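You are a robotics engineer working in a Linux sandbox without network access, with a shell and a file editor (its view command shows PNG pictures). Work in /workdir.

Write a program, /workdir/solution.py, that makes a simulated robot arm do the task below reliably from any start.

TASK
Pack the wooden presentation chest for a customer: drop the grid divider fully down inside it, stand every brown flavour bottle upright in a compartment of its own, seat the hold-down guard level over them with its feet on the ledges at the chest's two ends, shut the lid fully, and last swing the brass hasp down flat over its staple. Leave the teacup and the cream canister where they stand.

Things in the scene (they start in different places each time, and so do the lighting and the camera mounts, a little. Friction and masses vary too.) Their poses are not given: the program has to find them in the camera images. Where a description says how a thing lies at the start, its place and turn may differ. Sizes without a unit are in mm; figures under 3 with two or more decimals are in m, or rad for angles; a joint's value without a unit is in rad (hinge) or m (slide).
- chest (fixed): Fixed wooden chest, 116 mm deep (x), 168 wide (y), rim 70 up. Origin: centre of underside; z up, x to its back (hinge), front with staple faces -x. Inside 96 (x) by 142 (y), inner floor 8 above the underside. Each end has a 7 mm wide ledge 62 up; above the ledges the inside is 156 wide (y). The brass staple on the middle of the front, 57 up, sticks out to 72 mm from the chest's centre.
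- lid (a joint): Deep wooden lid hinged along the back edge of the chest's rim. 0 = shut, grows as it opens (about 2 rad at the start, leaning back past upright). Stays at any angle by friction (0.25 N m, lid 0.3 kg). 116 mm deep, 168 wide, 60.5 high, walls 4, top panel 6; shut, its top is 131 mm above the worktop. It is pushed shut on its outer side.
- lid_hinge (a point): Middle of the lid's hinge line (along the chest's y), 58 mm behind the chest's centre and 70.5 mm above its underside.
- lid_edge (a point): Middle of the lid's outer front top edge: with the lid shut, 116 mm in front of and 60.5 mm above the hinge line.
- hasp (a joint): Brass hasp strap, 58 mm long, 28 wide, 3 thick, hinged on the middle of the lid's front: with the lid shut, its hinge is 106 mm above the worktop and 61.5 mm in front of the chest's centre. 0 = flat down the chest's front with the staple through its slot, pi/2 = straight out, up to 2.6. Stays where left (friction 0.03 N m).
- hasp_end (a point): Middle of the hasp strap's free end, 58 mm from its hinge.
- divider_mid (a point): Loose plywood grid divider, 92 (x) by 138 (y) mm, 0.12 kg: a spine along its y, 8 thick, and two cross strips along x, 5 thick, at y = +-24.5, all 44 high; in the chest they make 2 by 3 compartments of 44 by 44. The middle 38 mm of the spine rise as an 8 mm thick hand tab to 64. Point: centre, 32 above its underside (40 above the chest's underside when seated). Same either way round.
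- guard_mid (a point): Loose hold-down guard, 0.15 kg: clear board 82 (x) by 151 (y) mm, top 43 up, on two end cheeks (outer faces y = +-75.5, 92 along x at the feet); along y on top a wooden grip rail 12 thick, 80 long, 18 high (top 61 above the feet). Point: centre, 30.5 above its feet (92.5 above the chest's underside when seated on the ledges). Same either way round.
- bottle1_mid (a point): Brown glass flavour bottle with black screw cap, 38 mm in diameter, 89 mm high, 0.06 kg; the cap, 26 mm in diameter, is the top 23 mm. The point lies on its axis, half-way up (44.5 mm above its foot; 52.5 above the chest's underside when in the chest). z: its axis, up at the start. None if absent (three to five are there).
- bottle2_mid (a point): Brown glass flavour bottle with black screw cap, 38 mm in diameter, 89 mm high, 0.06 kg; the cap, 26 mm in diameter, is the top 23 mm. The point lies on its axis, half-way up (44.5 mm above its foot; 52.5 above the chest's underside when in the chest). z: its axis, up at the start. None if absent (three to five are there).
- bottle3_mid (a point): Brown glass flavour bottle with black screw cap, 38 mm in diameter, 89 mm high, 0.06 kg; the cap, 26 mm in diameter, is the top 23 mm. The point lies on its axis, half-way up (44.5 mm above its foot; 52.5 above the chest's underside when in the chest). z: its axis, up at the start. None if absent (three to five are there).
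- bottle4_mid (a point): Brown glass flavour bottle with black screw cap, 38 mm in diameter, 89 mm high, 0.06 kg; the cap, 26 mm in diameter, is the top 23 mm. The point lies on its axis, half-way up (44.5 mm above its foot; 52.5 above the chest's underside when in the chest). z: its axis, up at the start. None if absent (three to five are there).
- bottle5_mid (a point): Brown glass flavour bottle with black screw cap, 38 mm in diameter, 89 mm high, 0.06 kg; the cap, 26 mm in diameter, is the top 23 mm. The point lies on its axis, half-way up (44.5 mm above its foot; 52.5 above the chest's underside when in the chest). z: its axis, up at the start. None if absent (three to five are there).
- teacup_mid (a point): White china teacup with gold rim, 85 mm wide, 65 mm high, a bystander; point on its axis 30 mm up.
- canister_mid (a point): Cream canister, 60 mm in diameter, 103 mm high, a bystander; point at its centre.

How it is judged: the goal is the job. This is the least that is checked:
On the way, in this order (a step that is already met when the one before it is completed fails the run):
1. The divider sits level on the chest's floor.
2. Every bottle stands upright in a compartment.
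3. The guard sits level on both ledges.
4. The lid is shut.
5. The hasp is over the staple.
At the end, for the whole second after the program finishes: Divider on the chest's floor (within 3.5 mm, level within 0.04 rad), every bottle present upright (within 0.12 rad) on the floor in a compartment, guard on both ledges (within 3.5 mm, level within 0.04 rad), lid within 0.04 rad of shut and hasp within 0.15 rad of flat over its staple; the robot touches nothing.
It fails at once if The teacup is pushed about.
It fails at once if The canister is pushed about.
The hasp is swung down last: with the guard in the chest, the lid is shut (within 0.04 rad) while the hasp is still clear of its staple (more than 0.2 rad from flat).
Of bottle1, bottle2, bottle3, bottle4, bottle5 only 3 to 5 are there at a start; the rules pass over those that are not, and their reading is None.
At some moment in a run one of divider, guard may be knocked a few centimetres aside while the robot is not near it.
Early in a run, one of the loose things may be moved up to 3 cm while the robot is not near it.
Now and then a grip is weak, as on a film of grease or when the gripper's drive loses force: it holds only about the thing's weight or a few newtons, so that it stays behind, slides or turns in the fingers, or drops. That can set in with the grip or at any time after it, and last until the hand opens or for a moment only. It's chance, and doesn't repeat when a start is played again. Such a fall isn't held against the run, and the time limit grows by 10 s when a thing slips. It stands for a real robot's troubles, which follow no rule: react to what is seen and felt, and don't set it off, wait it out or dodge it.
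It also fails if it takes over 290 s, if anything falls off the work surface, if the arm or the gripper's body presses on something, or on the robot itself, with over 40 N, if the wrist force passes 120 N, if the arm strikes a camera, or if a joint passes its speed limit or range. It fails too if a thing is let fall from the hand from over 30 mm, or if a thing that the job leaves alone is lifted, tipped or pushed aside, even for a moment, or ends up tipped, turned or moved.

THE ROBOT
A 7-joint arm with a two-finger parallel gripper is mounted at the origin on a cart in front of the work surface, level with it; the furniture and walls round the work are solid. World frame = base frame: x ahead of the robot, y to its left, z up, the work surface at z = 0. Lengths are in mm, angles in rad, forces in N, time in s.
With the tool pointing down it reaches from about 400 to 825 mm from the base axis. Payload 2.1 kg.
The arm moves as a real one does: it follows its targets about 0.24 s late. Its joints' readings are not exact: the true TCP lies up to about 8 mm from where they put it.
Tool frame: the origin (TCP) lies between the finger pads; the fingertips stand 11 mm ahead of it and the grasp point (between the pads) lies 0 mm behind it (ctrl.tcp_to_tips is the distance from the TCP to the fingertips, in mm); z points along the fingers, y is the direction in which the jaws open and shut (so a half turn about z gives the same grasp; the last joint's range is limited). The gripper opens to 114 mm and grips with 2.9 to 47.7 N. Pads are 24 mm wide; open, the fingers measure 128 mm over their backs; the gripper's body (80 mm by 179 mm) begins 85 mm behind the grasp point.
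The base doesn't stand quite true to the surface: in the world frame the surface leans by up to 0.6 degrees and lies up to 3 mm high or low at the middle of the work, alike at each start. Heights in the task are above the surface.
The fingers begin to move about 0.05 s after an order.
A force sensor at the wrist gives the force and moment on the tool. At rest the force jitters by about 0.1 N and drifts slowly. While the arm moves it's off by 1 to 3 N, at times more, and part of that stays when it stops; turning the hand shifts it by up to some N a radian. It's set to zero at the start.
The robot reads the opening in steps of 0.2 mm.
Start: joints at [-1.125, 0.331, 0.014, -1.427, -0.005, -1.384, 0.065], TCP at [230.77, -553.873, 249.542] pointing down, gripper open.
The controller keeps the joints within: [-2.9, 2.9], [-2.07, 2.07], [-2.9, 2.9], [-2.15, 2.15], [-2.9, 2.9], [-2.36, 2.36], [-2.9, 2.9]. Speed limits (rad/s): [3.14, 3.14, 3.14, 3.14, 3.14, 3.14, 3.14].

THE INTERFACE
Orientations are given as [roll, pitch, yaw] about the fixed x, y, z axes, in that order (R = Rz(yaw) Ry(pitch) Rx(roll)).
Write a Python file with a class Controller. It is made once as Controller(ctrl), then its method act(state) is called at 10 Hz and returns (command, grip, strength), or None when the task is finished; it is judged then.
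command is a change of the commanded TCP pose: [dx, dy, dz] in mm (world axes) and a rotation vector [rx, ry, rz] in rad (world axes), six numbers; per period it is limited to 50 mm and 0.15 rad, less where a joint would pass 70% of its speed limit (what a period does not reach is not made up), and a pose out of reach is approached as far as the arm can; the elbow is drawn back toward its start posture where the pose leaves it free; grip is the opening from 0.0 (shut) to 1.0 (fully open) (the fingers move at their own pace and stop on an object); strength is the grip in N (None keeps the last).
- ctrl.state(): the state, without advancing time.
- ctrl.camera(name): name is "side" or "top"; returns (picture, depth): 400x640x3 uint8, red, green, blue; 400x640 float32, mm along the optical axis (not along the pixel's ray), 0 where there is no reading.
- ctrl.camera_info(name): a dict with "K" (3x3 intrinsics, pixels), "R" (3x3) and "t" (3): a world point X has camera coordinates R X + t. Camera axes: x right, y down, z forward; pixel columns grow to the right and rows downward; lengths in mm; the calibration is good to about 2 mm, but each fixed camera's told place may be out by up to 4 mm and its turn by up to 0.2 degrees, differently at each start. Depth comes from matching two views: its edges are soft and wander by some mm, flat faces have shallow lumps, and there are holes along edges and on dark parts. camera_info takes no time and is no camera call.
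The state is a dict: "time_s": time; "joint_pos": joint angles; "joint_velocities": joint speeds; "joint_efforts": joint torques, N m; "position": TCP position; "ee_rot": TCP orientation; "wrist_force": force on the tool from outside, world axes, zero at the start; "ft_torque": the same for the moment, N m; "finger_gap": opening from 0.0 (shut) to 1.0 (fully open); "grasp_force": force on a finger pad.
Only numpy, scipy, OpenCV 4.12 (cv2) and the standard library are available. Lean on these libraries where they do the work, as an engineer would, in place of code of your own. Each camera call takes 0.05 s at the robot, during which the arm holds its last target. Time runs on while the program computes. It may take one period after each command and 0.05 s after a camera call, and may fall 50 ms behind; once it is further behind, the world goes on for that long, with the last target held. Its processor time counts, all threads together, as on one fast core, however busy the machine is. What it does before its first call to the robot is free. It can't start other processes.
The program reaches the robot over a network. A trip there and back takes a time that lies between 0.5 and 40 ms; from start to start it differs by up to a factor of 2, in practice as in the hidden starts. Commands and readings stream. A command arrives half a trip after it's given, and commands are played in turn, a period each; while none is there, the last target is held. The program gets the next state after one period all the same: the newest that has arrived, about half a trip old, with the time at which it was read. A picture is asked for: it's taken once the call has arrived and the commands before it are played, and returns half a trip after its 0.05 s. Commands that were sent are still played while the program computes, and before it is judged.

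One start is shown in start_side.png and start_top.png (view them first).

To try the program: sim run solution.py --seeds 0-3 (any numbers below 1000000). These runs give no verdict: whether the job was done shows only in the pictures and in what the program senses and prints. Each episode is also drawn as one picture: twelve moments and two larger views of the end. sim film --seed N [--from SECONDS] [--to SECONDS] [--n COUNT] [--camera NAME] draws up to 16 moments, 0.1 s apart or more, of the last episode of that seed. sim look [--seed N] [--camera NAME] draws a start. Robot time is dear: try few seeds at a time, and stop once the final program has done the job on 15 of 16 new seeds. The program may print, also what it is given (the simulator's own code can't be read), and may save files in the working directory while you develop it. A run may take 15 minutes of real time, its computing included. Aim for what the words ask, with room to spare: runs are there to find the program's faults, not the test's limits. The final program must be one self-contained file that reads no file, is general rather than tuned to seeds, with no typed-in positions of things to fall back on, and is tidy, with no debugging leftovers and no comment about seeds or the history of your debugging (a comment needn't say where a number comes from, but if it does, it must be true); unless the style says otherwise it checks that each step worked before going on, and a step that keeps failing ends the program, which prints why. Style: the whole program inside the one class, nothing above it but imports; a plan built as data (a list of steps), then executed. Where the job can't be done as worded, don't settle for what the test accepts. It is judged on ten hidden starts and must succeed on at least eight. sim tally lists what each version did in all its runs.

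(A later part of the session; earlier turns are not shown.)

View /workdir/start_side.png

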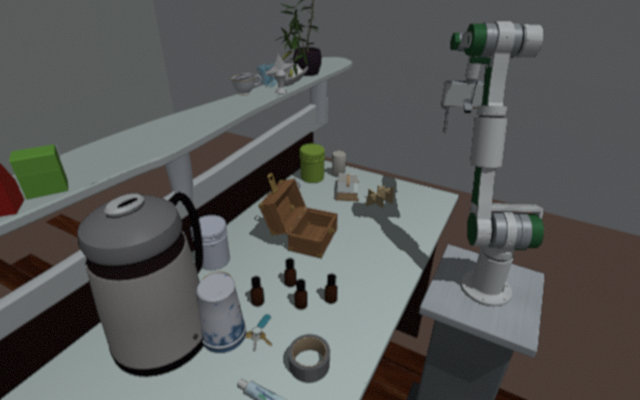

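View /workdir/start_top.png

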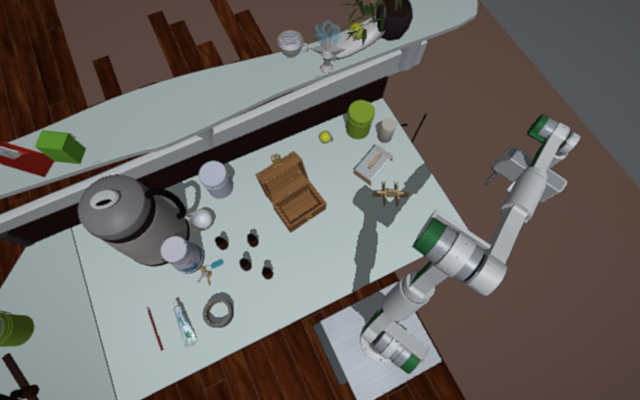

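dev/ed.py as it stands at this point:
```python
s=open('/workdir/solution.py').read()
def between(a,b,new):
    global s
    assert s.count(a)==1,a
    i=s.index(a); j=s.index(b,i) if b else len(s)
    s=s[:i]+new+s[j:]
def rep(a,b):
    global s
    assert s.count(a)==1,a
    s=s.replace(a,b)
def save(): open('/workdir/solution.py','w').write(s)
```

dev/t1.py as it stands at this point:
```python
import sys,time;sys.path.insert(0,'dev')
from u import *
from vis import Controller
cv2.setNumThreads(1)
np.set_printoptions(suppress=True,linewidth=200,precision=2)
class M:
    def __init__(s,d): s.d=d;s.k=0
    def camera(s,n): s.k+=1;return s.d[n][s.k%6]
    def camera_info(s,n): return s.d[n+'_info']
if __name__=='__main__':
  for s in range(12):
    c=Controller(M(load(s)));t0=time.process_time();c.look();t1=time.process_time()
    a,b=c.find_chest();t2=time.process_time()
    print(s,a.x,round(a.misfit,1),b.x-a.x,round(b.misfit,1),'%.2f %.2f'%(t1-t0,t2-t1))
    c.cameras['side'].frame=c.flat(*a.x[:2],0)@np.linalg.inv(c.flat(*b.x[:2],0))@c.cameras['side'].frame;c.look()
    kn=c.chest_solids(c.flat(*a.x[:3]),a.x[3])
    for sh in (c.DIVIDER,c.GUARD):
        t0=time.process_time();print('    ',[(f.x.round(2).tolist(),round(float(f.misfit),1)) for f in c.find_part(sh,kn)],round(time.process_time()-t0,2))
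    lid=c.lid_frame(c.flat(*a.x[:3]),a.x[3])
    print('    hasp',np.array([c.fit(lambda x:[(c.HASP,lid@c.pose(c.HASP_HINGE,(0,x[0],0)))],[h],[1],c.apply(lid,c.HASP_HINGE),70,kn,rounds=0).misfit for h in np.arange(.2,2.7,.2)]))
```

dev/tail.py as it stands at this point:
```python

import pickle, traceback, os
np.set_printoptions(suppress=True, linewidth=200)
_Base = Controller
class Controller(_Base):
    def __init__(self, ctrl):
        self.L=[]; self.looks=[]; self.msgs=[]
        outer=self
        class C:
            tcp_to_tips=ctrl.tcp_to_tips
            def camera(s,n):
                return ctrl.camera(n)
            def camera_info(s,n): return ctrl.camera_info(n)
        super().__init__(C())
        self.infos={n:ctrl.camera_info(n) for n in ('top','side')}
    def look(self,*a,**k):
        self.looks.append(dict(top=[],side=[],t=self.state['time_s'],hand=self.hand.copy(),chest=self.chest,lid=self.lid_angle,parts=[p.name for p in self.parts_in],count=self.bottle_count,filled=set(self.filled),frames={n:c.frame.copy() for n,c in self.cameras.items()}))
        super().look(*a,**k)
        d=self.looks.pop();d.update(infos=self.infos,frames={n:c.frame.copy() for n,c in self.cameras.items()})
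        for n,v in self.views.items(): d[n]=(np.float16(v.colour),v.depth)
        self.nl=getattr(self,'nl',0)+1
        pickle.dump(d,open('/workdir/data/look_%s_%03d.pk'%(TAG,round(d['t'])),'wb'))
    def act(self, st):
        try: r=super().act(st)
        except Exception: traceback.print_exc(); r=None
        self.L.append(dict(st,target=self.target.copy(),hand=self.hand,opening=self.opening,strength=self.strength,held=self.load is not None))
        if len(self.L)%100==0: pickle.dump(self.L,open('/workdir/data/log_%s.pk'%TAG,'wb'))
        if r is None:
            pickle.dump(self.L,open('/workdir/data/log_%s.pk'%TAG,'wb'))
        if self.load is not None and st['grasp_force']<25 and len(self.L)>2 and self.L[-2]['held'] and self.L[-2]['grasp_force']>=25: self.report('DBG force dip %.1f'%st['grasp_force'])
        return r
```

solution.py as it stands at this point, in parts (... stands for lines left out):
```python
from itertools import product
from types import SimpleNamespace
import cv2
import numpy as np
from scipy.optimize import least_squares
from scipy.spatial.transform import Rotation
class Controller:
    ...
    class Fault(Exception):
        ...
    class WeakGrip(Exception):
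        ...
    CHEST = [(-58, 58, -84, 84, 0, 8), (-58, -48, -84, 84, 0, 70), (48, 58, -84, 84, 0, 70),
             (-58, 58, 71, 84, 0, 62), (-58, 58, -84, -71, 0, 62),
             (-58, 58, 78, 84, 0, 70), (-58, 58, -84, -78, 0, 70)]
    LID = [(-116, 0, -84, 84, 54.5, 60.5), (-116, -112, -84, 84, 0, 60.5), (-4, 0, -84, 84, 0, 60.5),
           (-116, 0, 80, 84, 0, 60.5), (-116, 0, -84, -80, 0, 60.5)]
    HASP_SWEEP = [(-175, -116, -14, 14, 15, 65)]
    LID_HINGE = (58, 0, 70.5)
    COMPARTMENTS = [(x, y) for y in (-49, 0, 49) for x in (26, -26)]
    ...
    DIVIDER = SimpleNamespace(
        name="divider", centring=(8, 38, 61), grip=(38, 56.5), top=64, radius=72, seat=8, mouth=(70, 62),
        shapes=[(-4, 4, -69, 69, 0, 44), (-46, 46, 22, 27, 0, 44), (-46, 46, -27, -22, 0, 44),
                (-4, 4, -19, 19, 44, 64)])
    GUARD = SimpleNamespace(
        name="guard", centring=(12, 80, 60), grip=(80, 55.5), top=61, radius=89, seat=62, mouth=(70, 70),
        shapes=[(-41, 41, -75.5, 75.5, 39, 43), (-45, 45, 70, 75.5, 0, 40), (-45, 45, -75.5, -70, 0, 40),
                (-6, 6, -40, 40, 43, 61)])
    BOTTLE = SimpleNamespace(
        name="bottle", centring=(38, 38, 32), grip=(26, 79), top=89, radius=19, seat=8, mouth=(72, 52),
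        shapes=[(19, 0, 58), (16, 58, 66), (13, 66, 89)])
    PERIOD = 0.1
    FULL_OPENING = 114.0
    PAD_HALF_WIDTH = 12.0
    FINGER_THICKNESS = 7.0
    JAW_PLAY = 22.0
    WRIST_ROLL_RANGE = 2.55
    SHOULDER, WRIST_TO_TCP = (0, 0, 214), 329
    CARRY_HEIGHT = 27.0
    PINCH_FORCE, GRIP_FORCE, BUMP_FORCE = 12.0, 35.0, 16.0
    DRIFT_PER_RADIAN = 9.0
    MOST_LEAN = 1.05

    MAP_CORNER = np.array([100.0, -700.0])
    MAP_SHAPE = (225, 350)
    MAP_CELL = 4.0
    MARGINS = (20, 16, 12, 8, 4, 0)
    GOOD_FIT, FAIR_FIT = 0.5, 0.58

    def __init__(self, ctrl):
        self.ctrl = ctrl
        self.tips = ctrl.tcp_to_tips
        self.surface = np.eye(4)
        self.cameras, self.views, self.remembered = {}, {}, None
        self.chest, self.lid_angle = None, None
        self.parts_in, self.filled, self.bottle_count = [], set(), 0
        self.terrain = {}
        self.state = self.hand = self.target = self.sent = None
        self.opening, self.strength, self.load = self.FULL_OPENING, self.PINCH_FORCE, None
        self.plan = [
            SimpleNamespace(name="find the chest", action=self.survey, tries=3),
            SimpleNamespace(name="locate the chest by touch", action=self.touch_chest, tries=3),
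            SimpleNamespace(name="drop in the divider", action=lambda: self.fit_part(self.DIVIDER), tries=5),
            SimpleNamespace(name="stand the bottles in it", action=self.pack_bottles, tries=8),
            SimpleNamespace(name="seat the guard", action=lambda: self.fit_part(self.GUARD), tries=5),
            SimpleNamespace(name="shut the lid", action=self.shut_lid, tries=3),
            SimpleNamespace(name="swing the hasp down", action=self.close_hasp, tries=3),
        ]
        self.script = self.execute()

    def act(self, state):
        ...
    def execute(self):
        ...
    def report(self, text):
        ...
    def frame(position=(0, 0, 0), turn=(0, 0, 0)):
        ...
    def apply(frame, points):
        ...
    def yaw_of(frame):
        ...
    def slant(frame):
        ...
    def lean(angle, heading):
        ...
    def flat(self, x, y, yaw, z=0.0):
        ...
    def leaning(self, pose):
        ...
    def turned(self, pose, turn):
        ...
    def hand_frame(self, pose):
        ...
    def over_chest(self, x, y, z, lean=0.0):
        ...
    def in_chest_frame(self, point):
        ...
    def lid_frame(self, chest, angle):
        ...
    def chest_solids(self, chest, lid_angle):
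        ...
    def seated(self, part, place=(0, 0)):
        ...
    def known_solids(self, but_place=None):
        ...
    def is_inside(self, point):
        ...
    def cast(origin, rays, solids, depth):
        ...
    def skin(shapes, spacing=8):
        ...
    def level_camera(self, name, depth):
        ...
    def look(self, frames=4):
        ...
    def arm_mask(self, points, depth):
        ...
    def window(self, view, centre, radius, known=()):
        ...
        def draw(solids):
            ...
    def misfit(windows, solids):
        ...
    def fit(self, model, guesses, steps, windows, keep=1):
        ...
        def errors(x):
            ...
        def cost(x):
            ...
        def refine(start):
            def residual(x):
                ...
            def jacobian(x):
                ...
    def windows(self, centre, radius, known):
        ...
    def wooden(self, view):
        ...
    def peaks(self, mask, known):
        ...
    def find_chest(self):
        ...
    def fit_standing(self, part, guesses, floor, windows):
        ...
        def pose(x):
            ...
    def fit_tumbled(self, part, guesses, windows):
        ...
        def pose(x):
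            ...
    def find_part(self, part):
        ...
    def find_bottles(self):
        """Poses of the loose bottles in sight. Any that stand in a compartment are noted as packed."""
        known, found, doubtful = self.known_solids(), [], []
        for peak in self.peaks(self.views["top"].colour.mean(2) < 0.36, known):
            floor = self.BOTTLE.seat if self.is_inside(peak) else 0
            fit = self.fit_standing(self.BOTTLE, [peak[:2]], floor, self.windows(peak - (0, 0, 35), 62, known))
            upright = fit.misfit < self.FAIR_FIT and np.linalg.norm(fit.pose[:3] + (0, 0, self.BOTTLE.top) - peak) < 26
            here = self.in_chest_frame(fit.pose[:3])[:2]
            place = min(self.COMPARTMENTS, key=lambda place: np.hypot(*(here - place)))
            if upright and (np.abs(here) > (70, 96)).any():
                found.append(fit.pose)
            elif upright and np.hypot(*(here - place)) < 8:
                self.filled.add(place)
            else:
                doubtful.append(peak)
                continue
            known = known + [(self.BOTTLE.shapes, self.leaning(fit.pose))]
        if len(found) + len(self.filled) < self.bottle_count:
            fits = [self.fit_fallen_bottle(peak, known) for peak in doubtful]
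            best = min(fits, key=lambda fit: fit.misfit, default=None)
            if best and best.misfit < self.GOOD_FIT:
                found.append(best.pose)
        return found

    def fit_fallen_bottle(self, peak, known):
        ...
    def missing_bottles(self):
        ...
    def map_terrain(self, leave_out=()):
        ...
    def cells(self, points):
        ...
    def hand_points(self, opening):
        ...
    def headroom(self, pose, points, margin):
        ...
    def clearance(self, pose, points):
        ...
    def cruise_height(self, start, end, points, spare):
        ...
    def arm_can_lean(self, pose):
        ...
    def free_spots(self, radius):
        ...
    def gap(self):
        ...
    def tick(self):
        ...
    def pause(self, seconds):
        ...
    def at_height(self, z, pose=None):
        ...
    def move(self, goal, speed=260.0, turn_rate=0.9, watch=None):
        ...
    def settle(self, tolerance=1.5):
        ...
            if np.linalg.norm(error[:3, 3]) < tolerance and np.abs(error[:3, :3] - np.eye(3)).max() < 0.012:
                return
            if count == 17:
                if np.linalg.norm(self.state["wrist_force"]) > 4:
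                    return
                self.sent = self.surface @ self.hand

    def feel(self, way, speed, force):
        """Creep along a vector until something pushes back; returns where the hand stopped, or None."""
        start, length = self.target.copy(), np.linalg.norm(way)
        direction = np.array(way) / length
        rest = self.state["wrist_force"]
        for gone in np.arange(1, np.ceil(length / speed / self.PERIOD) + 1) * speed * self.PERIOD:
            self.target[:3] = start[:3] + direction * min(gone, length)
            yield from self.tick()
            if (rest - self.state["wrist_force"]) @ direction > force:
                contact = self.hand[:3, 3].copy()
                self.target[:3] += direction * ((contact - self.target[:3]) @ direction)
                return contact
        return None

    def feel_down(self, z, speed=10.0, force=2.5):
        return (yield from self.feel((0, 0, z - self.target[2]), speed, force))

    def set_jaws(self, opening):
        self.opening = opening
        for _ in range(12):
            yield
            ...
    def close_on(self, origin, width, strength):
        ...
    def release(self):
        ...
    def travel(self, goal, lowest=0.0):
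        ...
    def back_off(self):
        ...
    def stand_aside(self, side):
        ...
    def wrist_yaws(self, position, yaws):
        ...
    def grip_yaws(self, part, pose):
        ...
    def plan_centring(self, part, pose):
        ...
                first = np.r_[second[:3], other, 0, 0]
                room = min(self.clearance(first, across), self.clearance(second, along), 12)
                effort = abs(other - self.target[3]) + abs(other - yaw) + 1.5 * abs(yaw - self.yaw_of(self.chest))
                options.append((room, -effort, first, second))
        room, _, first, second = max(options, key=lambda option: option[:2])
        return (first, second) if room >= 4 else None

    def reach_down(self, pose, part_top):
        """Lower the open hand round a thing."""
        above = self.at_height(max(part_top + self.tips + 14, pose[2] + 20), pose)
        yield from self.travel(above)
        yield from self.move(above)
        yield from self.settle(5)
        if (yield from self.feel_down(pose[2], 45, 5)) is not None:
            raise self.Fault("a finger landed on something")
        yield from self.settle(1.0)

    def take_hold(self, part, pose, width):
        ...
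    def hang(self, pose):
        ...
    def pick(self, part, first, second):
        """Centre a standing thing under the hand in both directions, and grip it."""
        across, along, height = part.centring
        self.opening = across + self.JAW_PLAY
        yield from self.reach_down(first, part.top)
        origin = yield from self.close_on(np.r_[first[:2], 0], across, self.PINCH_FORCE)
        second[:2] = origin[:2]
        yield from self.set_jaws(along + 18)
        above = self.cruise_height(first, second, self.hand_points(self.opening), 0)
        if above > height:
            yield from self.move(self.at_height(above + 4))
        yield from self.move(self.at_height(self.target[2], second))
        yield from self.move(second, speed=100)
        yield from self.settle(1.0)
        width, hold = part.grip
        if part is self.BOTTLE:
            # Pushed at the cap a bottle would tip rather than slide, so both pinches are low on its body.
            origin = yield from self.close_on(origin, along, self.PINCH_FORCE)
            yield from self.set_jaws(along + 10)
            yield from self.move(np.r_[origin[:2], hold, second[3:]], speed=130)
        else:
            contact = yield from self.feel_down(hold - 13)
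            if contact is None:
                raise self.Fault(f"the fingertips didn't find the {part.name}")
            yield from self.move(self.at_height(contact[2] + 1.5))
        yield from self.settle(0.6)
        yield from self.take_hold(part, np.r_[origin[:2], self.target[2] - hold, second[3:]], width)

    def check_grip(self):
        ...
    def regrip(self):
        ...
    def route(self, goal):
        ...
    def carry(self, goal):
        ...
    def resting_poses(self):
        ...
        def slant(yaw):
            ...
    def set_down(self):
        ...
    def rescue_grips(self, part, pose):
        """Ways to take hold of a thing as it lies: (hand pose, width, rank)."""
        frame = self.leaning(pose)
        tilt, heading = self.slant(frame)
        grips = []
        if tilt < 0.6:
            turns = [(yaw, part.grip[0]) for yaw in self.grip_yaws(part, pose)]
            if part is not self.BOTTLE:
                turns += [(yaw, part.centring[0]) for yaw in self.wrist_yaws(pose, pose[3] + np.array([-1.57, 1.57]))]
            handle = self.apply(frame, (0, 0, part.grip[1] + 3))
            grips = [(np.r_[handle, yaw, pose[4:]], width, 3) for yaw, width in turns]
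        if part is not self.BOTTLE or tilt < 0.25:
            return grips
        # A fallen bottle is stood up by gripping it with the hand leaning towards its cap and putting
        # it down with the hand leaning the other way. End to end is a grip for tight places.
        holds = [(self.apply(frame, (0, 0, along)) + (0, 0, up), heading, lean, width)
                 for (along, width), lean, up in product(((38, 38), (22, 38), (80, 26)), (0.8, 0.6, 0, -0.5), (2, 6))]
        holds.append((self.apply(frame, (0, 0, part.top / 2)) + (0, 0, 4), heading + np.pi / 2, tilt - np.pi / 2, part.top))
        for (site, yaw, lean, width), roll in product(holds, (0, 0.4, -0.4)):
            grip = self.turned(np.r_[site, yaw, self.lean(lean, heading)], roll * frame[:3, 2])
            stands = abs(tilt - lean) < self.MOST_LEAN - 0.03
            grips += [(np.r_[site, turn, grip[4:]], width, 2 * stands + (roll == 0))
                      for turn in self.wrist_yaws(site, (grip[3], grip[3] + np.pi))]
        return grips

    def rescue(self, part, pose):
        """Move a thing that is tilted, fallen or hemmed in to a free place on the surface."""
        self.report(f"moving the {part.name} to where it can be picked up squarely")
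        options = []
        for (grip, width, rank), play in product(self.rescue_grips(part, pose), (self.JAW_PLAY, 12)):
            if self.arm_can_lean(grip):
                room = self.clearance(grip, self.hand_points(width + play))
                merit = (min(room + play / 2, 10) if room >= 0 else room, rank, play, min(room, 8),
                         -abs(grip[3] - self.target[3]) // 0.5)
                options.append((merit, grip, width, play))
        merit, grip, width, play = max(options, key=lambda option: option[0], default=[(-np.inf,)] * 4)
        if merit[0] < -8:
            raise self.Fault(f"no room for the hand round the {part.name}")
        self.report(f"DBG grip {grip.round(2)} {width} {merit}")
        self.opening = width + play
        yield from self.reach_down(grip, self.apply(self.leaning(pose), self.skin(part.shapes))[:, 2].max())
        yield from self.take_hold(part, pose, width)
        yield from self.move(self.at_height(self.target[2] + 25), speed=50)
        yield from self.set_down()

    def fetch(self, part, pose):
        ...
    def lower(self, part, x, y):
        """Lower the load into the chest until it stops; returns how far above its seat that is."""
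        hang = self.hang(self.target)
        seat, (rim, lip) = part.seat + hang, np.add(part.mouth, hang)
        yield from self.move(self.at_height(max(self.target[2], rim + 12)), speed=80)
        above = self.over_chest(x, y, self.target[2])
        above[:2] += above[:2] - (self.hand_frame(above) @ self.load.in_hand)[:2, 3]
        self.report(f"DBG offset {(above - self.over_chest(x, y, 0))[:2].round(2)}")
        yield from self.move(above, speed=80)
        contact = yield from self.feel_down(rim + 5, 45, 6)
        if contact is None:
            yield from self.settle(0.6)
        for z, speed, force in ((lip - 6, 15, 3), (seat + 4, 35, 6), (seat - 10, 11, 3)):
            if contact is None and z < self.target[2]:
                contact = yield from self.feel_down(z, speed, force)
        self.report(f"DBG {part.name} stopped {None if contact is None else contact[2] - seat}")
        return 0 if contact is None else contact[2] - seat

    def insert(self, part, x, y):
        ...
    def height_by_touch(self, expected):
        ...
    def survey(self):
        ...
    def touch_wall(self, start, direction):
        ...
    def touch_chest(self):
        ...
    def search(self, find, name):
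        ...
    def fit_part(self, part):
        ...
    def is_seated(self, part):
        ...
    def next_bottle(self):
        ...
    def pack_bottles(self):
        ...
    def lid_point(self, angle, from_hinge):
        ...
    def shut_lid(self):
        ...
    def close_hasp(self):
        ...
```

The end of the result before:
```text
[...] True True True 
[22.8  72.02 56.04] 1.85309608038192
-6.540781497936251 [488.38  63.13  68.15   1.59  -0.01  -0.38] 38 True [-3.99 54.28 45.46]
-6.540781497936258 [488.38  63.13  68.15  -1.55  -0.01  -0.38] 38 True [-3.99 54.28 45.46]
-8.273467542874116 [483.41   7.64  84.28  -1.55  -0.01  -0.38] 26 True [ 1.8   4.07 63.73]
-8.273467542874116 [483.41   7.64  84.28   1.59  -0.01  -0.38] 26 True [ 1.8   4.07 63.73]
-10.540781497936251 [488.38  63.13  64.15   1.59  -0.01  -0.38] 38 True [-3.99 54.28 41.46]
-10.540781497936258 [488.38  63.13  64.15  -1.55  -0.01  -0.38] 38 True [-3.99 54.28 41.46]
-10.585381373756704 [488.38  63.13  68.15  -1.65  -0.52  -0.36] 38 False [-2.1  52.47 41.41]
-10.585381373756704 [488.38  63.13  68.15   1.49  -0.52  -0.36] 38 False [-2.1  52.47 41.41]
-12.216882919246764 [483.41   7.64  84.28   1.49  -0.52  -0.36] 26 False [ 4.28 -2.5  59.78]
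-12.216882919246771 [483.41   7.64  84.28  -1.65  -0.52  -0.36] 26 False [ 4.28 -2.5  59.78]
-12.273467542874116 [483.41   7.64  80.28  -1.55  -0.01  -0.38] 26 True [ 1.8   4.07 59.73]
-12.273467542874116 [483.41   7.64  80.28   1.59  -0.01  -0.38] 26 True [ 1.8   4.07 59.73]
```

```bash
cd /workdir; python3 - <<'E'
import sys,re;sys.path.insert(0,'dev')
import ed
from ed import *
rep("GOOD_FIT, FAIR_FIT = 0.5, 0.58","GOOD_FIT, FAIR_FIT, LOOSE_FIT = 0.5, 0.56, 0.68")
rep('''            upright = fit.misfit < self.FAIR_FIT and np.linalg.norm(fit.pose[:3] + (0, 0, self.BOTTLE.top) - peak) < 26
''','''            upright = (fit.misfit < (self.FAIR_FIT if floor else self.LOOSE_FIT)
                       and np.linalg.norm(fit.pose[:3] + (0, 0, self.BOTTLE.top) - peak) < 26)
''')
rep("(0.8, 0.6, 0, -0.5), (2, 6))]","(0.8, 0.6, 0, -0.5), (2, 8))]")
rep("product(holds, (0, 0.4, -0.4))","product(holds, (0, 0.3, -0.3))")
rep("if merit[0] < -8:","if merit[0] < -12:")
rep('''    def reach_down(self, pose, part_top):
        """Lower the open hand round a thing."""''','''    def reach_down(self, pose, part_top, slack=0.0):
        """Lower the open hand round a thing; it may be stopped up to `slack` short."""''')
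rep('''        if (yield from self.feel_down(pose[2], 45, 5)) is not None:
            raise self.Fault("a finger landed on something")
''','''        contact = yield from self.feel_down(pose[2], 25 if slack else 45, 5)
        if contact is None and slack:
            yield from self.pause(0.5)
        elif contact is not None and contact[2] > pose[2] + slack:
            raise self.Fault("a finger landed on something")
''')
rep('''        contact = yield from self.feel_down(pose[2], 25 if slack else 45, 5)
        if contact is None and slack:
            yield from self.pause(0.5)
        elif contact''','''        contact = yield from self.feel_down(pose[2], 45, 5)
        if contact''')
rep("self.skin(part.shapes))[:, 2].max())","self.skin(part.shapes))[:, 2].max(), 8)")
# let the arm's lag run out inside feel, so that a late contact is still noticed
rep('''    def feel(self, way, speed, force):
        """Creep along a vector until something pushes back; returns where the hand stopped, or None."""''','''    def feel(self, way, speed, force, run_on=False):
        """Creep along a vector until something pushes back; returns where the hand stopped, or None.

        Unless the motion is to run on, the arm's lag is waited out so that a late contact counts too."""''')
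rep('''        for gone in np.arange(1, np.ceil(length / speed / self.PERIOD) + 1) * speed * self.PERIOD:
            self.target[:3] = start[:3] + direction * min(gone, length)''','''        step = speed * self.PERIOD
        for count in range(int(length / step) + (1 if run_on else 5)):
            self.target[:3] = start[:3] + direction * min((count + 1) * step, length)''')
rep('''    def feel_down(self, z, speed=10.0, force=2.5):
        return (yield from self.feel((0, 0, z - self.target[2]), speed, force))''','''    def feel_down(self, z, speed=10.0, force=2.5, run_on=False):
        if z >= self.target[2]:
            return None
        return (yield from self.feel((0, 0, z - self.target[2]), speed, force, run_on))''')
rep('''            if contact is None and z < self.target[2]:
                contact = yield from self.feel_down(z, speed, force)''','''            if contact is None:
                contact = yield from self.feel_down(z, speed, force, run_on=z > seat)''')
rep("        self.ctrl = ctrl\n","        cv2.setNumThreads(1)\n        self.ctrl = ctrl\n")
ed.s=re.sub(r'.*DBG.*\n','',ed.s)
save()
t=open('dev/tail.py').read()
t=t.replace("    def act(self, st):",'''    def lower(s,part,x,y):
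        r=yield from super().lower(part,x,y); s.report('DBG %s (%.0f,%.0f) short %.1f'%(part.name,x,y,r)); return r
    def fetch(s,part,pose):
        s.report('DBG fetch %s %s'%(part.name,pose.round(2))); return (yield from super().fetch(part,pose))
    def take_hold(s,part,pose,w):
        yield from super().take_hold(part,pose,w)
        if abs(s.load.in_hand[:2,3]).max()>1.2: s.report('DBG in hand %s'%s.load.in_hand[:3,3].round(1))
    def act(self, st):''')
open('dev/tail.py','w').write(t)
E
cat solution.py
```

```text
from itertools import product
from types import SimpleNamespace

import cv2
import numpy as np
from scipy.optimize import least_squares
from scipy.spatial.transform import Rotation


class Controller:
    """Packs the presentation chest: divider, bottles, guard, lid, hasp.

    Things are found by matching drawn models to the depth pictures. That is too coarse for
    the 2 mm fits, so the chest is then located by touch, and each loose thing is centred
    under the hand by a pinch at right angles to the grip that carries it.

    Lengths are in mm, in a frame whose z = 0 is the work surface. A hand pose is
    (x, y, z, yaw, lean about x, lean about y). Actions are generators that yield once a period.
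    """

    class Fault(Exception):
        """A step did not work."""

    class WeakGrip(Exception):
        """The jaws have lost force."""

    # Shapes: boxes are (x0, x1, y0, y1, z0, z1), upright cylinders (radius, z0, z1).
    CHEST = [(-58, 58, -84, 84, 0, 8), (-58, -48, -84, 84, 0, 70), (48, 58, -84, 84, 0, 70),
             (-58, 58, 71, 84, 0, 62), (-58, 58, -84, -71, 0, 62),
             (-58, 58, 78, 84, 0, 70), (-58, 58, -84, -78, 0, 70)]
    LID = [(-116, 0, -84, 84, 54.5, 60.5), (-116, -112, -84, 84, 0, 60.5), (-4, 0, -84, 84, 0, 60.5),
           (-116, 0, 80, 84, 0, 60.5), (-116, 0, -84, -80, 0, 60.5)]
    HASP_SWEEP = [(-175, -116, -14, 14, 15, 65)]
    LID_HINGE = (58, 0, 70.5)
    COMPARTMENTS = [(x, y) for y in (-49, 0, 49) for x in (26, -26)]

    # centring: widths along its x and y where a thing is pinched, and the TCP's height for that;
    # grip: width and height at which it is carried; top: its height; radius: of its footprint;
    # seat: height of its underside in the chest; mouth: highest and lowest edge it can catch on.
    DIVIDER = SimpleNamespace(
        name="divider", centring=(8, 38, 61), grip=(38, 56.5), top=64, radius=72, seat=8, mouth=(70, 62),
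        shapes=[(-4, 4, -69, 69, 0, 44), (-46, 46, 22, 27, 0, 44), (-46, 46, -27, -22, 0, 44),
                (-4, 4, -19, 19, 44, 64)])
    GUARD = SimpleNamespace(
        name="guard", centring=(12, 80, 60), grip=(80, 55.5), top=61, radius=89, seat=62, mouth=(70, 70),
        shapes=[(-41, 41, -75.5, 75.5, 39, 43), (-45, 45, 70, 75.5, 0, 40), (-45, 45, -75.5, -70, 0, 40),
                (-6, 6, -40, 40, 43, 61)])
    BOTTLE = SimpleNamespace(
        name="bottle", centring=(38, 38, 32), grip=(26, 79), top=89, radius=19, seat=8, mouth=(72, 52),
        shapes=[(19, 0, 58), (16, 58, 66), (13, 66, 89)])

    PERIOD = 0.1
    FULL_OPENING = 114.0
    PAD_HALF_WIDTH = 12.0
    FINGER_THICKNESS = 7.0
    JAW_PLAY = 22.0
    WRIST_ROLL_RANGE = 2.55
    SHOULDER, WRIST_TO_TCP = (0, 0, 214), 329
    CARRY_HEIGHT = 27.0
    PINCH_FORCE, GRIP_FORCE, BUMP_FORCE = 12.0, 35.0, 16.0
    DRIFT_PER_RADIAN = 9.0
    MOST_LEAN = 1.05

    MAP_CORNER = np.array([100.0, -700.0])
    MAP_SHAPE = (225, 350)
    MAP_CELL = 4.0
    MARGINS = (20, 16, 12, 8, 4, 0)
    GOOD_FIT, FAIR_FIT, LOOSE_FIT = 0.5, 0.56, 0.68

    def __init__(self, ctrl):
        cv2.setNumThreads(1)
        self.ctrl = ctrl
        self.tips = ctrl.tcp_to_tips
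        self.surface = np.eye(4)
        self.cameras, self.views, self.remembered = {}, {}, None
        self.chest, self.lid_angle = None, None
        self.parts_in, self.filled, self.bottle_count = [], set(), 0
        self.terrain = {}
        self.state = self.hand = self.target = self.sent = None
        self.opening, self.strength, self.load = self.FULL_OPENING, self.PINCH_FORCE, None
        self.plan = [
            SimpleNamespace(name="find the chest", action=self.survey, tries=3),
            SimpleNamespace(name="locate the chest by touch", action=self.touch_chest, tries=3),
            SimpleNamespace(name="drop in the divider", action=lambda: self.fit_part(self.DIVIDER), tries=5),
            SimpleNamespace(name="stand the bottles in it", action=self.pack_bottles, tries=8),
            SimpleNamespace(name="seat the guard", action=lambda: self.fit_part(self.GUARD), tries=5),
            SimpleNamespace(name="shut the lid", action=self.shut_lid, tries=3),
            SimpleNamespace(name="swing the hasp down", action=self.close_hasp, tries=3),
        ]
        self.script = self.execute()

    def act(self, state):
        self.state = state
        measured = np.eye(4)
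        measured[:3, :3] = Rotation.from_euler("xyz", state["ee_rot"]).as_matrix()
        measured[:3, 3] = state["position"]
        if self.sent is None:
            self.sent = measured
        self.hand = np.linalg.inv(self.surface) @ measured
        try:
            next(self.script)
        except StopIteration:
            return None
        wanted = self.surface @ self.hand_frame(self.target)
        turn = Rotation.from_matrix(wanted[:3, :3] @ self.sent[:3, :3].T).as_rotvec()
        command = np.r_[wanted[:3, 3] - self.sent[:3, 3], turn]
        self.sent = wanted
        return command, self.opening / self.FULL_OPENING, self.strength

    def execute(self):
        """Run the plan; a step that keeps failing ends the program."""
        self.target = np.r_[self.hand[:3, 3], self.yaw_of(self.hand), 0, 0]
        for step in self.plan:
            for attempt in range(1, step.tries + 1):
                try:
                    yield from step.action()
                    self.report(f"{step.name}: done")
                    break
                except self.Fault as fault:
                    self.report(f"{step.name}, try {attempt}: {fault}")
                    yield from self.back_off()
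            else:
                self.report(f"giving up: could not {step.name}")
                return

    def report(self, text):
        print(f"{self.state['time_s']:6.1f} s  {text}")

    # ---------------------------------------------------------------- geometry

    @staticmethod
    def frame(position=(0, 0, 0), turn=(0, 0, 0)):
        """4x4 transform from a position and a rotation vector."""
        frame = np.eye(4)
        frame[:3, :3] = cv2.Rodrigues(np.array(turn, float))[0]
        frame[:3, 3] = position
        return frame

    @staticmethod
    def apply(frame, points):
        return np.asarray(points, float) @ frame[:3, :3].T + frame[:3, 3]

    @staticmethod
    def yaw_of(frame):
        return np.arctan2(frame[1, 0], frame[0, 0])

    @staticmethod
    def slant(frame):
        """How far a frame's z axis is from upright, and the direction in which it tips."""
        return np.arccos(np.clip(frame[2, 2], -1, 1)), np.arctan2(frame[1, 2], frame[0, 2])

    @staticmethod
    def lean(angle, heading):
        """The last two numbers of a pose that leans by an angle towards a heading."""
        return angle * np.array([-np.sin(heading), np.cos(heading)])

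    def flat(self, x, y, yaw, z=0.0):
        return self.frame((x, y, z), (0, 0, yaw))

    def leaning(self, pose):
        """Frame for (x, y, z, yaw, lean about x, lean about y)."""
        return self.frame(pose[:3], (pose[4], pose[5], 0)) @ self.frame(turn=(0, 0, pose[3]))

    def turned(self, pose, turn):
        """A pose turned on the spot by a rotation vector."""
        frame = self.frame(turn=turn) @ self.leaning(pose)
        lean = self.lean(*self.slant(frame))
        return np.r_[pose[:3], self.yaw_of(self.frame(turn=(*-lean, 0)) @ frame), lean]

    def hand_frame(self, pose):
        return self.leaning(pose) @ np.diag([1.0, -1, -1, 1])

    def over_chest(self, x, y, z, lean=0.0):
        """Hand pose in the chest's frame, jaws along the chest's length, leaning towards its back."""
        return np.r_[self.apply(self.chest, (x, y, z)), self.yaw_of(self.chest), lean * self.chest[:2, 1]]

    def in_chest_frame(self, point):
        return self.apply(np.linalg.inv(self.chest), point)

    def lid_frame(self, chest, angle):
        return chest @ self.frame(self.LID_HINGE, (0, angle, 0))

    def chest_solids(self, chest, lid_angle):
        return [(self.CHEST, chest), (self.LID, self.lid_frame(chest, lid_angle))]

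    def seated(self, part, place=(0, 0)):
        return part.shapes, self.chest @ self.frame((*place, part.seat))

    def known_solids(self, but_place=None):
        """The chest and all that has been packed."""
        return (self.chest_solids(self.chest, self.lid_angle) + [self.seated(part) for part in self.parts_in]
                + [self.seated(self.BOTTLE, place) for place in self.filled - {but_place}])

    def is_inside(self, point):
        return (np.abs(self.in_chest_frame(point)[:2]) < (48, 71)).all()

    @staticmethod
    def cast(origin, rays, solids, depth):
        """Shorten `depth` to where the rays (3 x n) first meet the solids, a list of (shapes, frame)."""
        for shapes, frame in solids:
            start = np.float32(frame[:3, :3].T @ (origin - frame[:3, 3]))
            way = np.float32(frame[:3, :3].T) @ rays
            inverse = 1 / np.where(way == 0, np.float32(1e-9), way)
            for shape in shapes:
                if len(shape) == 6:
                    faces = np.float32(shape).reshape(3, 2) - start[:, None]
                    a, b = inverse * faces[:, :1], inverse * faces[:, 1:]
                    near, far = np.minimum(a, b).max(0), np.maximum(a, b).min(0)
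                else:
                    a, b = inverse[2] * (shape[1] - start[2]), inverse[2] * (shape[2] - start[2])
                    square = way[0] ** 2 + way[1] ** 2 + 1e-12
                    middle = -(start[0] * way[0] + start[1] * way[1]) / square
                    miss = (start[0] * way[1] - start[1] * way[0]) ** 2 / square
                    half = np.sqrt(np.maximum(shape[0] ** 2 - miss, 0) / square)
                    near = np.maximum(np.minimum(a, b), middle - half)
                    far = np.minimum(np.maximum(a, b), middle + half)
                depth = np.where((near < far) & (near < depth), near, depth)
        return depth

    @staticmethod
    def skin(shapes, spacing=8):
        """Points all over the surface of some shapes."""
        points = []
        for shape in shapes:
            box = shape if len(shape) == 6 else (-shape[0], shape[0], -shape[0], shape[0], *shape[1:])
            low, high = np.reshape(box, (3, 2)).T
            axes = [np.linspace(a, b, int((b - a) / spacing) + 2) for a, b in zip(low, high)]
            grid = np.stack(np.meshgrid(*axes), -1).reshape(-1, 3)
            grid = grid[((grid == low) | (grid == high)).any(1)]
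            if len(shape) == 3:
                grid[:, :2] *= shape[0] / np.maximum(np.hypot(*grid[:, :2].T), shape[0])[:, None]
            points.append(grid)
        return np.concatenate(points)

    # ------------------------------------------------------------------ vision

    def level_camera(self, name, depth):
        """Place a camera relative to the work surface; returns that surface as the camera sees it."""
        info = self.ctrl.camera_info(name)
        told = np.eye(4)
        told[:3, :3], told[:3, 3] = info["R"].T, -info["R"].T @ info["t"]
        v, u = np.indices(depth.shape)
        rays = np.dstack([u, v, np.ones_like(u)]) @ np.linalg.inv(info["K"]).T
        middle = np.array([500.0, 0, 0])
        points = self.apply(told, (rays * depth[..., None])[::3, ::3].reshape(-1, 3)) - middle
        points = points[(np.abs(points) < (260, 450, 20)).all(1)]
        basis = np.c_[points[:, :2], np.ones(len(points))]
        dx, dy, dz = least_squares(lambda c: basis @ c - points[:, 2], np.zeros(3), lambda c: basis,
                                   loss="cauchy", f_scale=2).x
        surface = self.frame(middle + (0, 0, dz), (dy, -dx, 0)) @ self.frame(-middle)
        self.cameras[name] = SimpleNamespace(K=info["K"], rays=np.float32(rays), tilt=(dy, -dx, 0),
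                                             frame=np.linalg.inv(surface) @ told)

    def look(self, frames=4):
        """Take fresh pictures with both cameras, averaging several to fill holes in the depth."""
        for name in ("top", "side"):
            shots = [self.ctrl.camera(name) for _ in range(frames)]
            depths = np.array([depth for _, depth in shots])
            depth = depths.sum(0) / np.maximum((depths > 0).sum(0, dtype=np.float32), 1)
            if name not in self.cameras:
                self.level_camera(name, depth)
            camera = self.cameras[name]
            origin = np.float32(camera.frame[:3, 3])
            rays = cv2.transform(camera.rays, camera.frame[:3, :3])
            points = origin + rays * depth[..., None]
            arm = self.arm_mask(points, depth)
            picture = np.float32(shots[-1][0])
            black = np.percentile(picture[::4, ::4], 0.5, axis=(0, 1))
            white = np.percentile(picture[::4, ::4][np.abs(points[::4, ::4, 2]) < 6], 60, axis=0)
            self.views[name] = SimpleNamespace(
                K=camera.K, frame=camera.frame, origin=origin, rays=rays, depth=depth, points=points, arm=arm,
                valid=(depth > 0) & ~arm & (points[..., 2] > -25),
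                colour=(picture - np.float32(black)) / np.float32(white - black))
        top = self.views["top"]
        self.remembered = np.where(top.arm, 0 if self.remembered is None else self.remembered, top.depth)

    def arm_mask(self, points, depth):
        """Pixels that may show the arm: above the fingertips, near the line from the base to the hand."""
        reach = np.hypot(*self.hand[:2, 3])
        cos, sin = np.float32(self.hand[:2, 3] / reach)
        along = points[..., 0] * cos + points[..., 1] * sin
        across = points[..., 1] * cos - points[..., 0] * sin
        height = points[..., 2] - np.float32(self.hand[2, 3])
        hand = (np.hypot(along - np.float32(reach), across) < 112) & (height > -self.tips - 5)
        links = (along < reach + 70) & (np.abs(across) < 190) & (height > 250)
        base = np.hypot(along, across) < 190
        return cv2.dilate(np.uint8((hand | links | base) & (depth > 0)), np.ones((9, 9))) > 0

    def window(self, view, centre, radius, known=()):
        """The pixels round a place, and a function that draws what their depth would be with given solids."""
        spot = view.K @ self.apply(np.linalg.inv(view.frame), centre)
        r = int(radius * view.K[0, 0] / spot[2]) + 4
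        u, v = np.clip((spot[:2] / spot[2]).astype(int), r, np.array(view.depth.shape[::-1]) - r)
        area = np.s_[v - r:v + r, u - r:u + r]
        fine = 4 * r if r < 36 else 2 * r
        rays = np.ascontiguousarray(cv2.resize(view.rays[area], (fine, fine)).reshape(-1, 3).T)
        behind = self.cast(view.origin, rays, known, -view.origin[2] / np.minimum(rays[2], -0.05))

        def draw(solids):
            sharp = self.cast(view.origin, rays, solids, behind).reshape(fine, fine)
            sharp = cv2.resize(sharp, (2 * r, 2 * r), interpolation=cv2.INTER_AREA)
            return cv2.GaussianBlur(sharp, (0, 0), 1.1)

        depth, points = view.depth[area], view.points[area]
        in_front = (depth < spot[2]) & (np.linalg.norm(points[..., :2] - centre[:2], axis=2) > radius - 18)
< truncated lines 306-834 >
...lease()
        yield from self.set_jaws(min(self.gap + 6, self.FULL_OPENING))
        yield from self.move(self.at_height(170), speed=130)

    def rescue_grips(self, part, pose):
        """Ways to take hold of a thing as it lies: (hand pose, width, rank)."""
        frame = self.leaning(pose)
        tilt, heading = self.slant(frame)
        grips = []
        if tilt < 0.6:
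            turns = [(yaw, part.grip[0]) for yaw in self.grip_yaws(part, pose)]
            if part is not self.BOTTLE:
                turns += [(yaw, part.centring[0]) for yaw in self.wrist_yaws(pose, pose[3] + np.array([-1.57, 1.57]))]
            handle = self.apply(frame, (0, 0, part.grip[1] + 3))
            grips = [(np.r_[handle, yaw, pose[4:]], width, 3) for yaw, width in turns]
        if part is not self.BOTTLE or tilt < 0.25:
            return grips
        # A fallen bottle is stood up by gripping it with the hand leaning towards its cap and putting
        # it down with the hand leaning the other way. End to end is a grip for tight places.
        holds = [(self.apply(frame, (0, 0, along)) + (0, 0, up), heading, lean, width)
                 for (along, width), lean, up in product(((38, 38), (22, 38), (80, 26)), (0.8, 0.6, 0, -0.5), (2, 8))]
        holds.append((self.apply(frame, (0, 0, part.top / 2)) + (0, 0, 4), heading + np.pi / 2, tilt - np.pi / 2, part.top))
        for (site, yaw, lean, width), roll in product(holds, (0, 0.3, -0.3)):
            grip = self.turned(np.r_[site, yaw, self.lean(lean, heading)], roll * frame[:3, 2])
            stands = abs(tilt - lean) < self.MOST_LEAN - 0.03
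            grips += [(np.r_[site, turn, grip[4:]], width, 2 * stands + (roll == 0))
                      for turn in self.wrist_yaws(site, (grip[3], grip[3] + np.pi))]
        return grips

    def rescue(self, part, pose):
        """Move a thing that is tilted, fallen or hemmed in to a free place on the surface."""
        self.report(f"moving the {part.name} to where it can be picked up squarely")
        options = []
        for (grip, width, rank), play in product(self.rescue_grips(part, pose), (self.JAW_PLAY, 12)):
            if self.arm_can_lean(grip):
                room = self.clearance(grip, self.hand_points(width + play))
                merit = (min(room + play / 2, 10) if room >= 0 else room, rank, play, min(room, 8),
                         -abs(grip[3] - self.target[3]) // 0.5)
                options.append((merit, grip, width, play))
        merit, grip, width, play = max(options, key=lambda option: option[0], default=[(-np.inf,)] * 4)
        if merit[0] < -12:
            raise self.Fault(f"no room for the hand round the {part.name}")
        self.opening = width + play
        yield from self.reach_down(grip, self.apply(self.leaning(pose), self.skin(part.shapes))[:, 2].max(), 8)
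        yield from self.take_hold(part, pose, width)
        yield from self.move(self.at_height(self.target[2] + 25), speed=50)
        yield from self.set_down()

    def fetch(self, part, pose):
        """Pick a thing up, centred; or, if that can't be done where it is, move it and return False."""
        self.map_terrain([(part.shapes, self.leaning(pose))])
        standing = abs(pose[2]) < 5 and np.hypot(*pose[4:]) < 0.12
        centring = self.plan_centring(part, pose) if standing else None
        if centring:
            yield from self.pick(part, *centring)
        else:
            yield from self.rescue(part, pose)
            yield from self.stand_aside(-1 if self.target[1] > 0 else 1)
        return bool(centring)

    def lower(self, part, x, y):
        """Lower the load into the chest until it stops; returns how far above its seat that is."""
        hang = self.hang(self.target)
        seat, (rim, lip) = part.seat + hang, np.add(part.mouth, hang)
        yield from self.move(self.at_height(max(self.target[2], rim + 12)), speed=80)
        above = self.over_chest(x, y, self.target[2])
        above[:2] += above[:2] - (self.hand_frame(above) @ self.load.in_hand)[:2, 3]
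        yield from self.move(above, speed=80)
        contact = yield from self.feel_down(rim + 5, 45, 6)
        if contact is None:
            yield from self.settle(0.6)
        for z, speed, force in ((lip - 6, 15, 3), (seat + 4, 35, 6), (seat - 10, 11, 3)):
            if contact is None:
                contact = yield from self.feel_down(z, speed, force, run_on=z > seat)
        return 0 if contact is None else contact[2] - seat

    def insert(self, part, x, y):
        """Put the load on its seat in the chest, shifting it a little whenever it catches."""
        yield from self.carry(self.over_chest(x, y, 0))
        short = {}
        for place in ((x, y), (x + 2.5, y), (x - 2.5, y), (x, y + 3), (x, y - 3)):
            short[place] = yield from self.lower(part, *place)
            if short[place] < (part.mouth[1] - part.seat) / 2:
                break
        else:
            # A load that has slid down in the fingers stops early although it is on its seat.
            place = min(short, key=short.get)
            if short[place] > 18:
                yield from self.set_down()
                raise self.Fault(f"the {part.name} won't go in")
            yield from self.lower(part, *place)
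        yield from self.pause(0.2)
        yield from self.release()

    def height_by_touch(self, expected):
        """How far above the expected height the fingertips meet something in the chest's middle."""
        above = self.over_chest(0, 0, expected + self.tips + 11)
        yield from self.move(self.at_height(max(self.target[2], above[2]), above), speed=120)
        yield from self.move(above, speed=120)
        yield from self.pause(0.2)
        yield from self.set_jaws(0)
        yield from self.settle()
        contact = yield from self.feel_down(expected + self.tips - 10)
        return -np.inf if contact is None else contact[2] - self.tips - expected

    # ------------------------------------------------------------------- steps

    def survey(self):
        self.look(5)
        tilt = np.mean([camera.tilt for camera in self.cameras.values()], axis=0)
        self.surface = self.frame((500, 0, 0), tilt) @ self.frame((-500, 0, 0))
        seen = self.find_chest()
        self.chest, self.lid_angle = self.flat(*seen["top"][:3]), seen["top"][3]
        self.cameras["side"].frame[:2, 3] += (seen["top"] - seen["side"])[:2]
        self.look()
        self.bottle_count = len(self.find_bottles())
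        self.report(f"{self.bottle_count} bottles in sight")
        self.map_terrain()
        # The first command starts from the controller's own target, not quite where the readings were.
        yield from self.move(self.at_height(self.target[2] + 10))
        yield from self.pause(1.0)
        self.sent = self.surface @ self.hand

    def touch_wall(self, start, direction):
        """Where, in the chest's frame, the hand stops when it creeps towards a wall."""
        yield from self.move(self.over_chest(*start))
        yield from self.settle(2.5)
        contact = yield from self.feel(self.chest[:3, :3] @ direction * 32, 12, 2.5)
        if contact is None:
            raise self.Fault("no wall where the chest's should be")
        return self.in_chest_frame(contact)

    def touch_chest(self):
        """Touch the floor, the back wall twice and both ends; bring the cameras into line with the result."""
        self.opening = 0.0
        yield from self.travel(self.over_chest(0, 0, 110))
        floor = yield from self.height_by_touch(8)
        if abs(floor) > 10:
            raise self.Fault("no floor where the chest's should be")
        self.surface = self.surface @ self.frame((0, 0, floor))
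        self.target[2] -= floor
        z, back, end = 52 + self.tips, 48 - self.PAD_HALF_WIDTH, 71 - self.FINGER_THICKNESS
        right = yield from self.touch_wall((10, -end + 13, z), (0, -1, 0))
        first = yield from self.touch_wall((back - 13, -48, z), (1, 0, 0))
        yield from self.move(self.over_chest(first[0] - 8, -48, z))
        second = yield from self.touch_wall((first[0] - 6, 48, z), (1, 0, 0))
        left = yield from self.touch_wall((10, right[1] + 2 * end - 7, z), (0, 1, 0))
        yield from self.move(self.over_chest(0, 40, z))
        yaw = np.arctan2(first[0] - second[0], second[1] - first[1])
        centre = np.array([(first[0] + second[0]) / 2 - back, (left[1] + right[1]) / 2 - 10 * yaw])
        if abs(left[1] - right[1] - 2 * end) > 4 or abs(yaw) > 0.06:
            raise self.Fault("the walls aren't where the chest's should be")
        touched = self.chest @ self.flat(*centre, yaw)
        for camera in self.cameras.values():
            camera.frame[:2, 3] += (touched - self.chest)[:2, 3]
        self.chest = touched
        yield from self.move(self.over_chest(0, 0, 150))

    def search(self, find, name):
        """Look for a thing, getting out of the cameras' way if need be."""
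        for side in (0, 1, -1):
            if side:
                yield from self.stand_aside(side)
            self.look()
            self.map_terrain()
            pose = find()
            if pose is not None:
                return pose
        raise self.Fault(f"can't see the {name}")

    def fit_part(self, part):
        """Put the divider or the guard in the chest, and check by touch that it is fully down."""
        for _ in range(3):
            pose = yield from self.search(lambda: self.find_part(part), part.name)
            yield from self.travel(np.r_[pose[:2], pose[2] + 200, self.target[3], 0, 0])
            yield from self.settle(8)
            offset = self.in_chest_frame(pose[:3]) - (0, 0, part.seat)
            if np.hypot(*offset[:2]) < 6 and offset[2] < 7 and abs(np.sin(pose[3] - self.yaw_of(self.chest))) < 0.1:
                if (yield from self.is_seated(part)):
                    return
                yield from self.move(self.at_height(200))
            else:
                # It may have been knocked aside while the hand was on its way.
                self.look()
                again = self.find_part(part)
                pose = pose if again is None else again
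            if (yield from self.fetch(part, pose)):
                yield from self.insert(part, 0, 0)
                if (yield from self.is_seated(part)):
                    return
                raise self.Fault(f"the {part.name} isn't on its seat")
        raise self.Fault(f"can't get a square grip on the {part.name}")

    def is_seated(self, part):
        proud = yield from self.height_by_touch(part.seat + part.top)
        if abs(proud) < 1.8:
            self.parts_in.append(part)
        yield from self.move(self.at_height(190))
        return abs(proud) < 1.8

    def next_bottle(self):
        """The loose bottle to deal with next: one that is off the surface, else the one nearest the chest."""
        self.filled -= self.missing_bottles()
        bottles = self.find_bottles()
        self.bottle_count = max(self.bottle_count, len(bottles) + len(self.filled))
        if len(self.filled) == self.bottle_count:
            return np.empty(0)
        return min(bottles, key=lambda pose: np.hypot(*(pose[:2] - self.chest[:2, 3])), default=None)

    def pack_bottles(self):
        """Pack bottles until the cameras see as many in the compartments as were counted."""
        for _ in range(2 * len(self.COMPARTMENTS)):
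            if len(self.filled) >= self.bottle_count:
                yield from self.stand_aside(-1)
            pose = yield from self.search(self.next_bottle, "next bottle")
            if len(self.filled) == self.bottle_count:
                return
            if (yield from self.fetch(self.BOTTLE, pose)):
                place = next(place for place in self.COMPARTMENTS if place not in self.filled)
                yield from self.insert(self.BOTTLE, *place)
                self.filled.add(place)
                yield from self.move(self.at_height(190))
                yield from self.settle(20)
        raise self.Fault("bottles keep being left over")

    def lid_point(self, angle, from_hinge):
        """A point on the lid's outer top, in the chest's frame."""
        return self.apply(self.lid_frame(np.eye(4), angle), (-from_hinge, 0, 60.5))

    def shut_lid(self):
        """Push the lid over with the open fingers, one each side of the hasp, then press it down."""
        self.opening = self.FULL_OPENING
        self.look()
        windows = self.windows(self.apply(self.chest, (50, 0, 100)), 170, [(self.CHEST, self.chest)])
        self.lid_angle = self.fit(lambda x: [(self.LID, self.lid_frame(self.chest, x[0]))],
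                                  np.arange(0, 2.2, 0.1)[:, None], [0.03], windows).x[0]
        corner = np.array([self.PAD_HALF_WIDTH, 0, self.tips])
        start = self.lid_point(self.lid_angle, 116) + corner + (16, 0, -14)
        self.map_terrain()
        yield from self.travel(self.over_chest(*start), lowest=260)
        yield from self.move(self.over_chest(*start), speed=120)
        yield from self.settle(3)
        for angle in np.arange(self.lid_angle - 0.05, 0.1, -0.04):
            x, _, z = self.lid_point(angle, np.interp(angle, (0.8, 1.6), (92, 102))) + corner
            goal = self.over_chest(x, 0, max(z, start[2]) if angle > 1 else z)
            self.target += (goal - self.target) * min(1, 6 / np.linalg.norm((goal - self.target)[:3]))
            yield from self.tick()
        yield from self.settle(3)
        contact = yield from self.feel_down(131 + self.tips - 10, 10, 8)
        if contact is None or contact[2] - self.tips > 131 + 1.8:
            raise self.Fault("the lid isn't down")
        self.lid_angle = 0.0
        yield from self.move(self.at_height(131 + self.tips + 7))

    def close_hasp(self):
        """Sweep the hasp forward off the lid, press it down, and push it flat on the chest's front."""
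        nose = -self.PAD_HALF_WIDTH
        yield from self.move(self.over_chest(-25, 0, self.target[2]))
        yield from self.move(self.over_chest(-25, 0, 138 + self.tips))
        yield from self.set_jaws(0)
        yield from self.move(self.over_chest(nose - 85, 0, 139 + self.tips, lean=0.2), speed=60, turn_rate=0.2)
        yield from self.move(self.over_chest(nose - 85, 0, 82 + self.tips, lean=0.2), speed=45)
        yield from self.move(self.over_chest(nose - 72, 0, 76 + self.tips), speed=20, turn_rate=0.12)
        yield from self.settle()
        contact = yield from self.feel(self.chest[:3, 0] * 22, 8, 6)
        gap = None if contact is None else nose - 63 - self.in_chest_frame(contact)[0]
        yield from self.move(self.over_chest(nose - 75, 0, 80 + self.tips, lean=0.05), speed=20)
        yield from self.move(self.over_chest(nose - 75, 0, 200, lean=0.05), speed=100)
        yield from self.settle(5)
        if gap is None or abs(gap) > 2.5:
            raise self.Fault("the hasp isn't flat")
```

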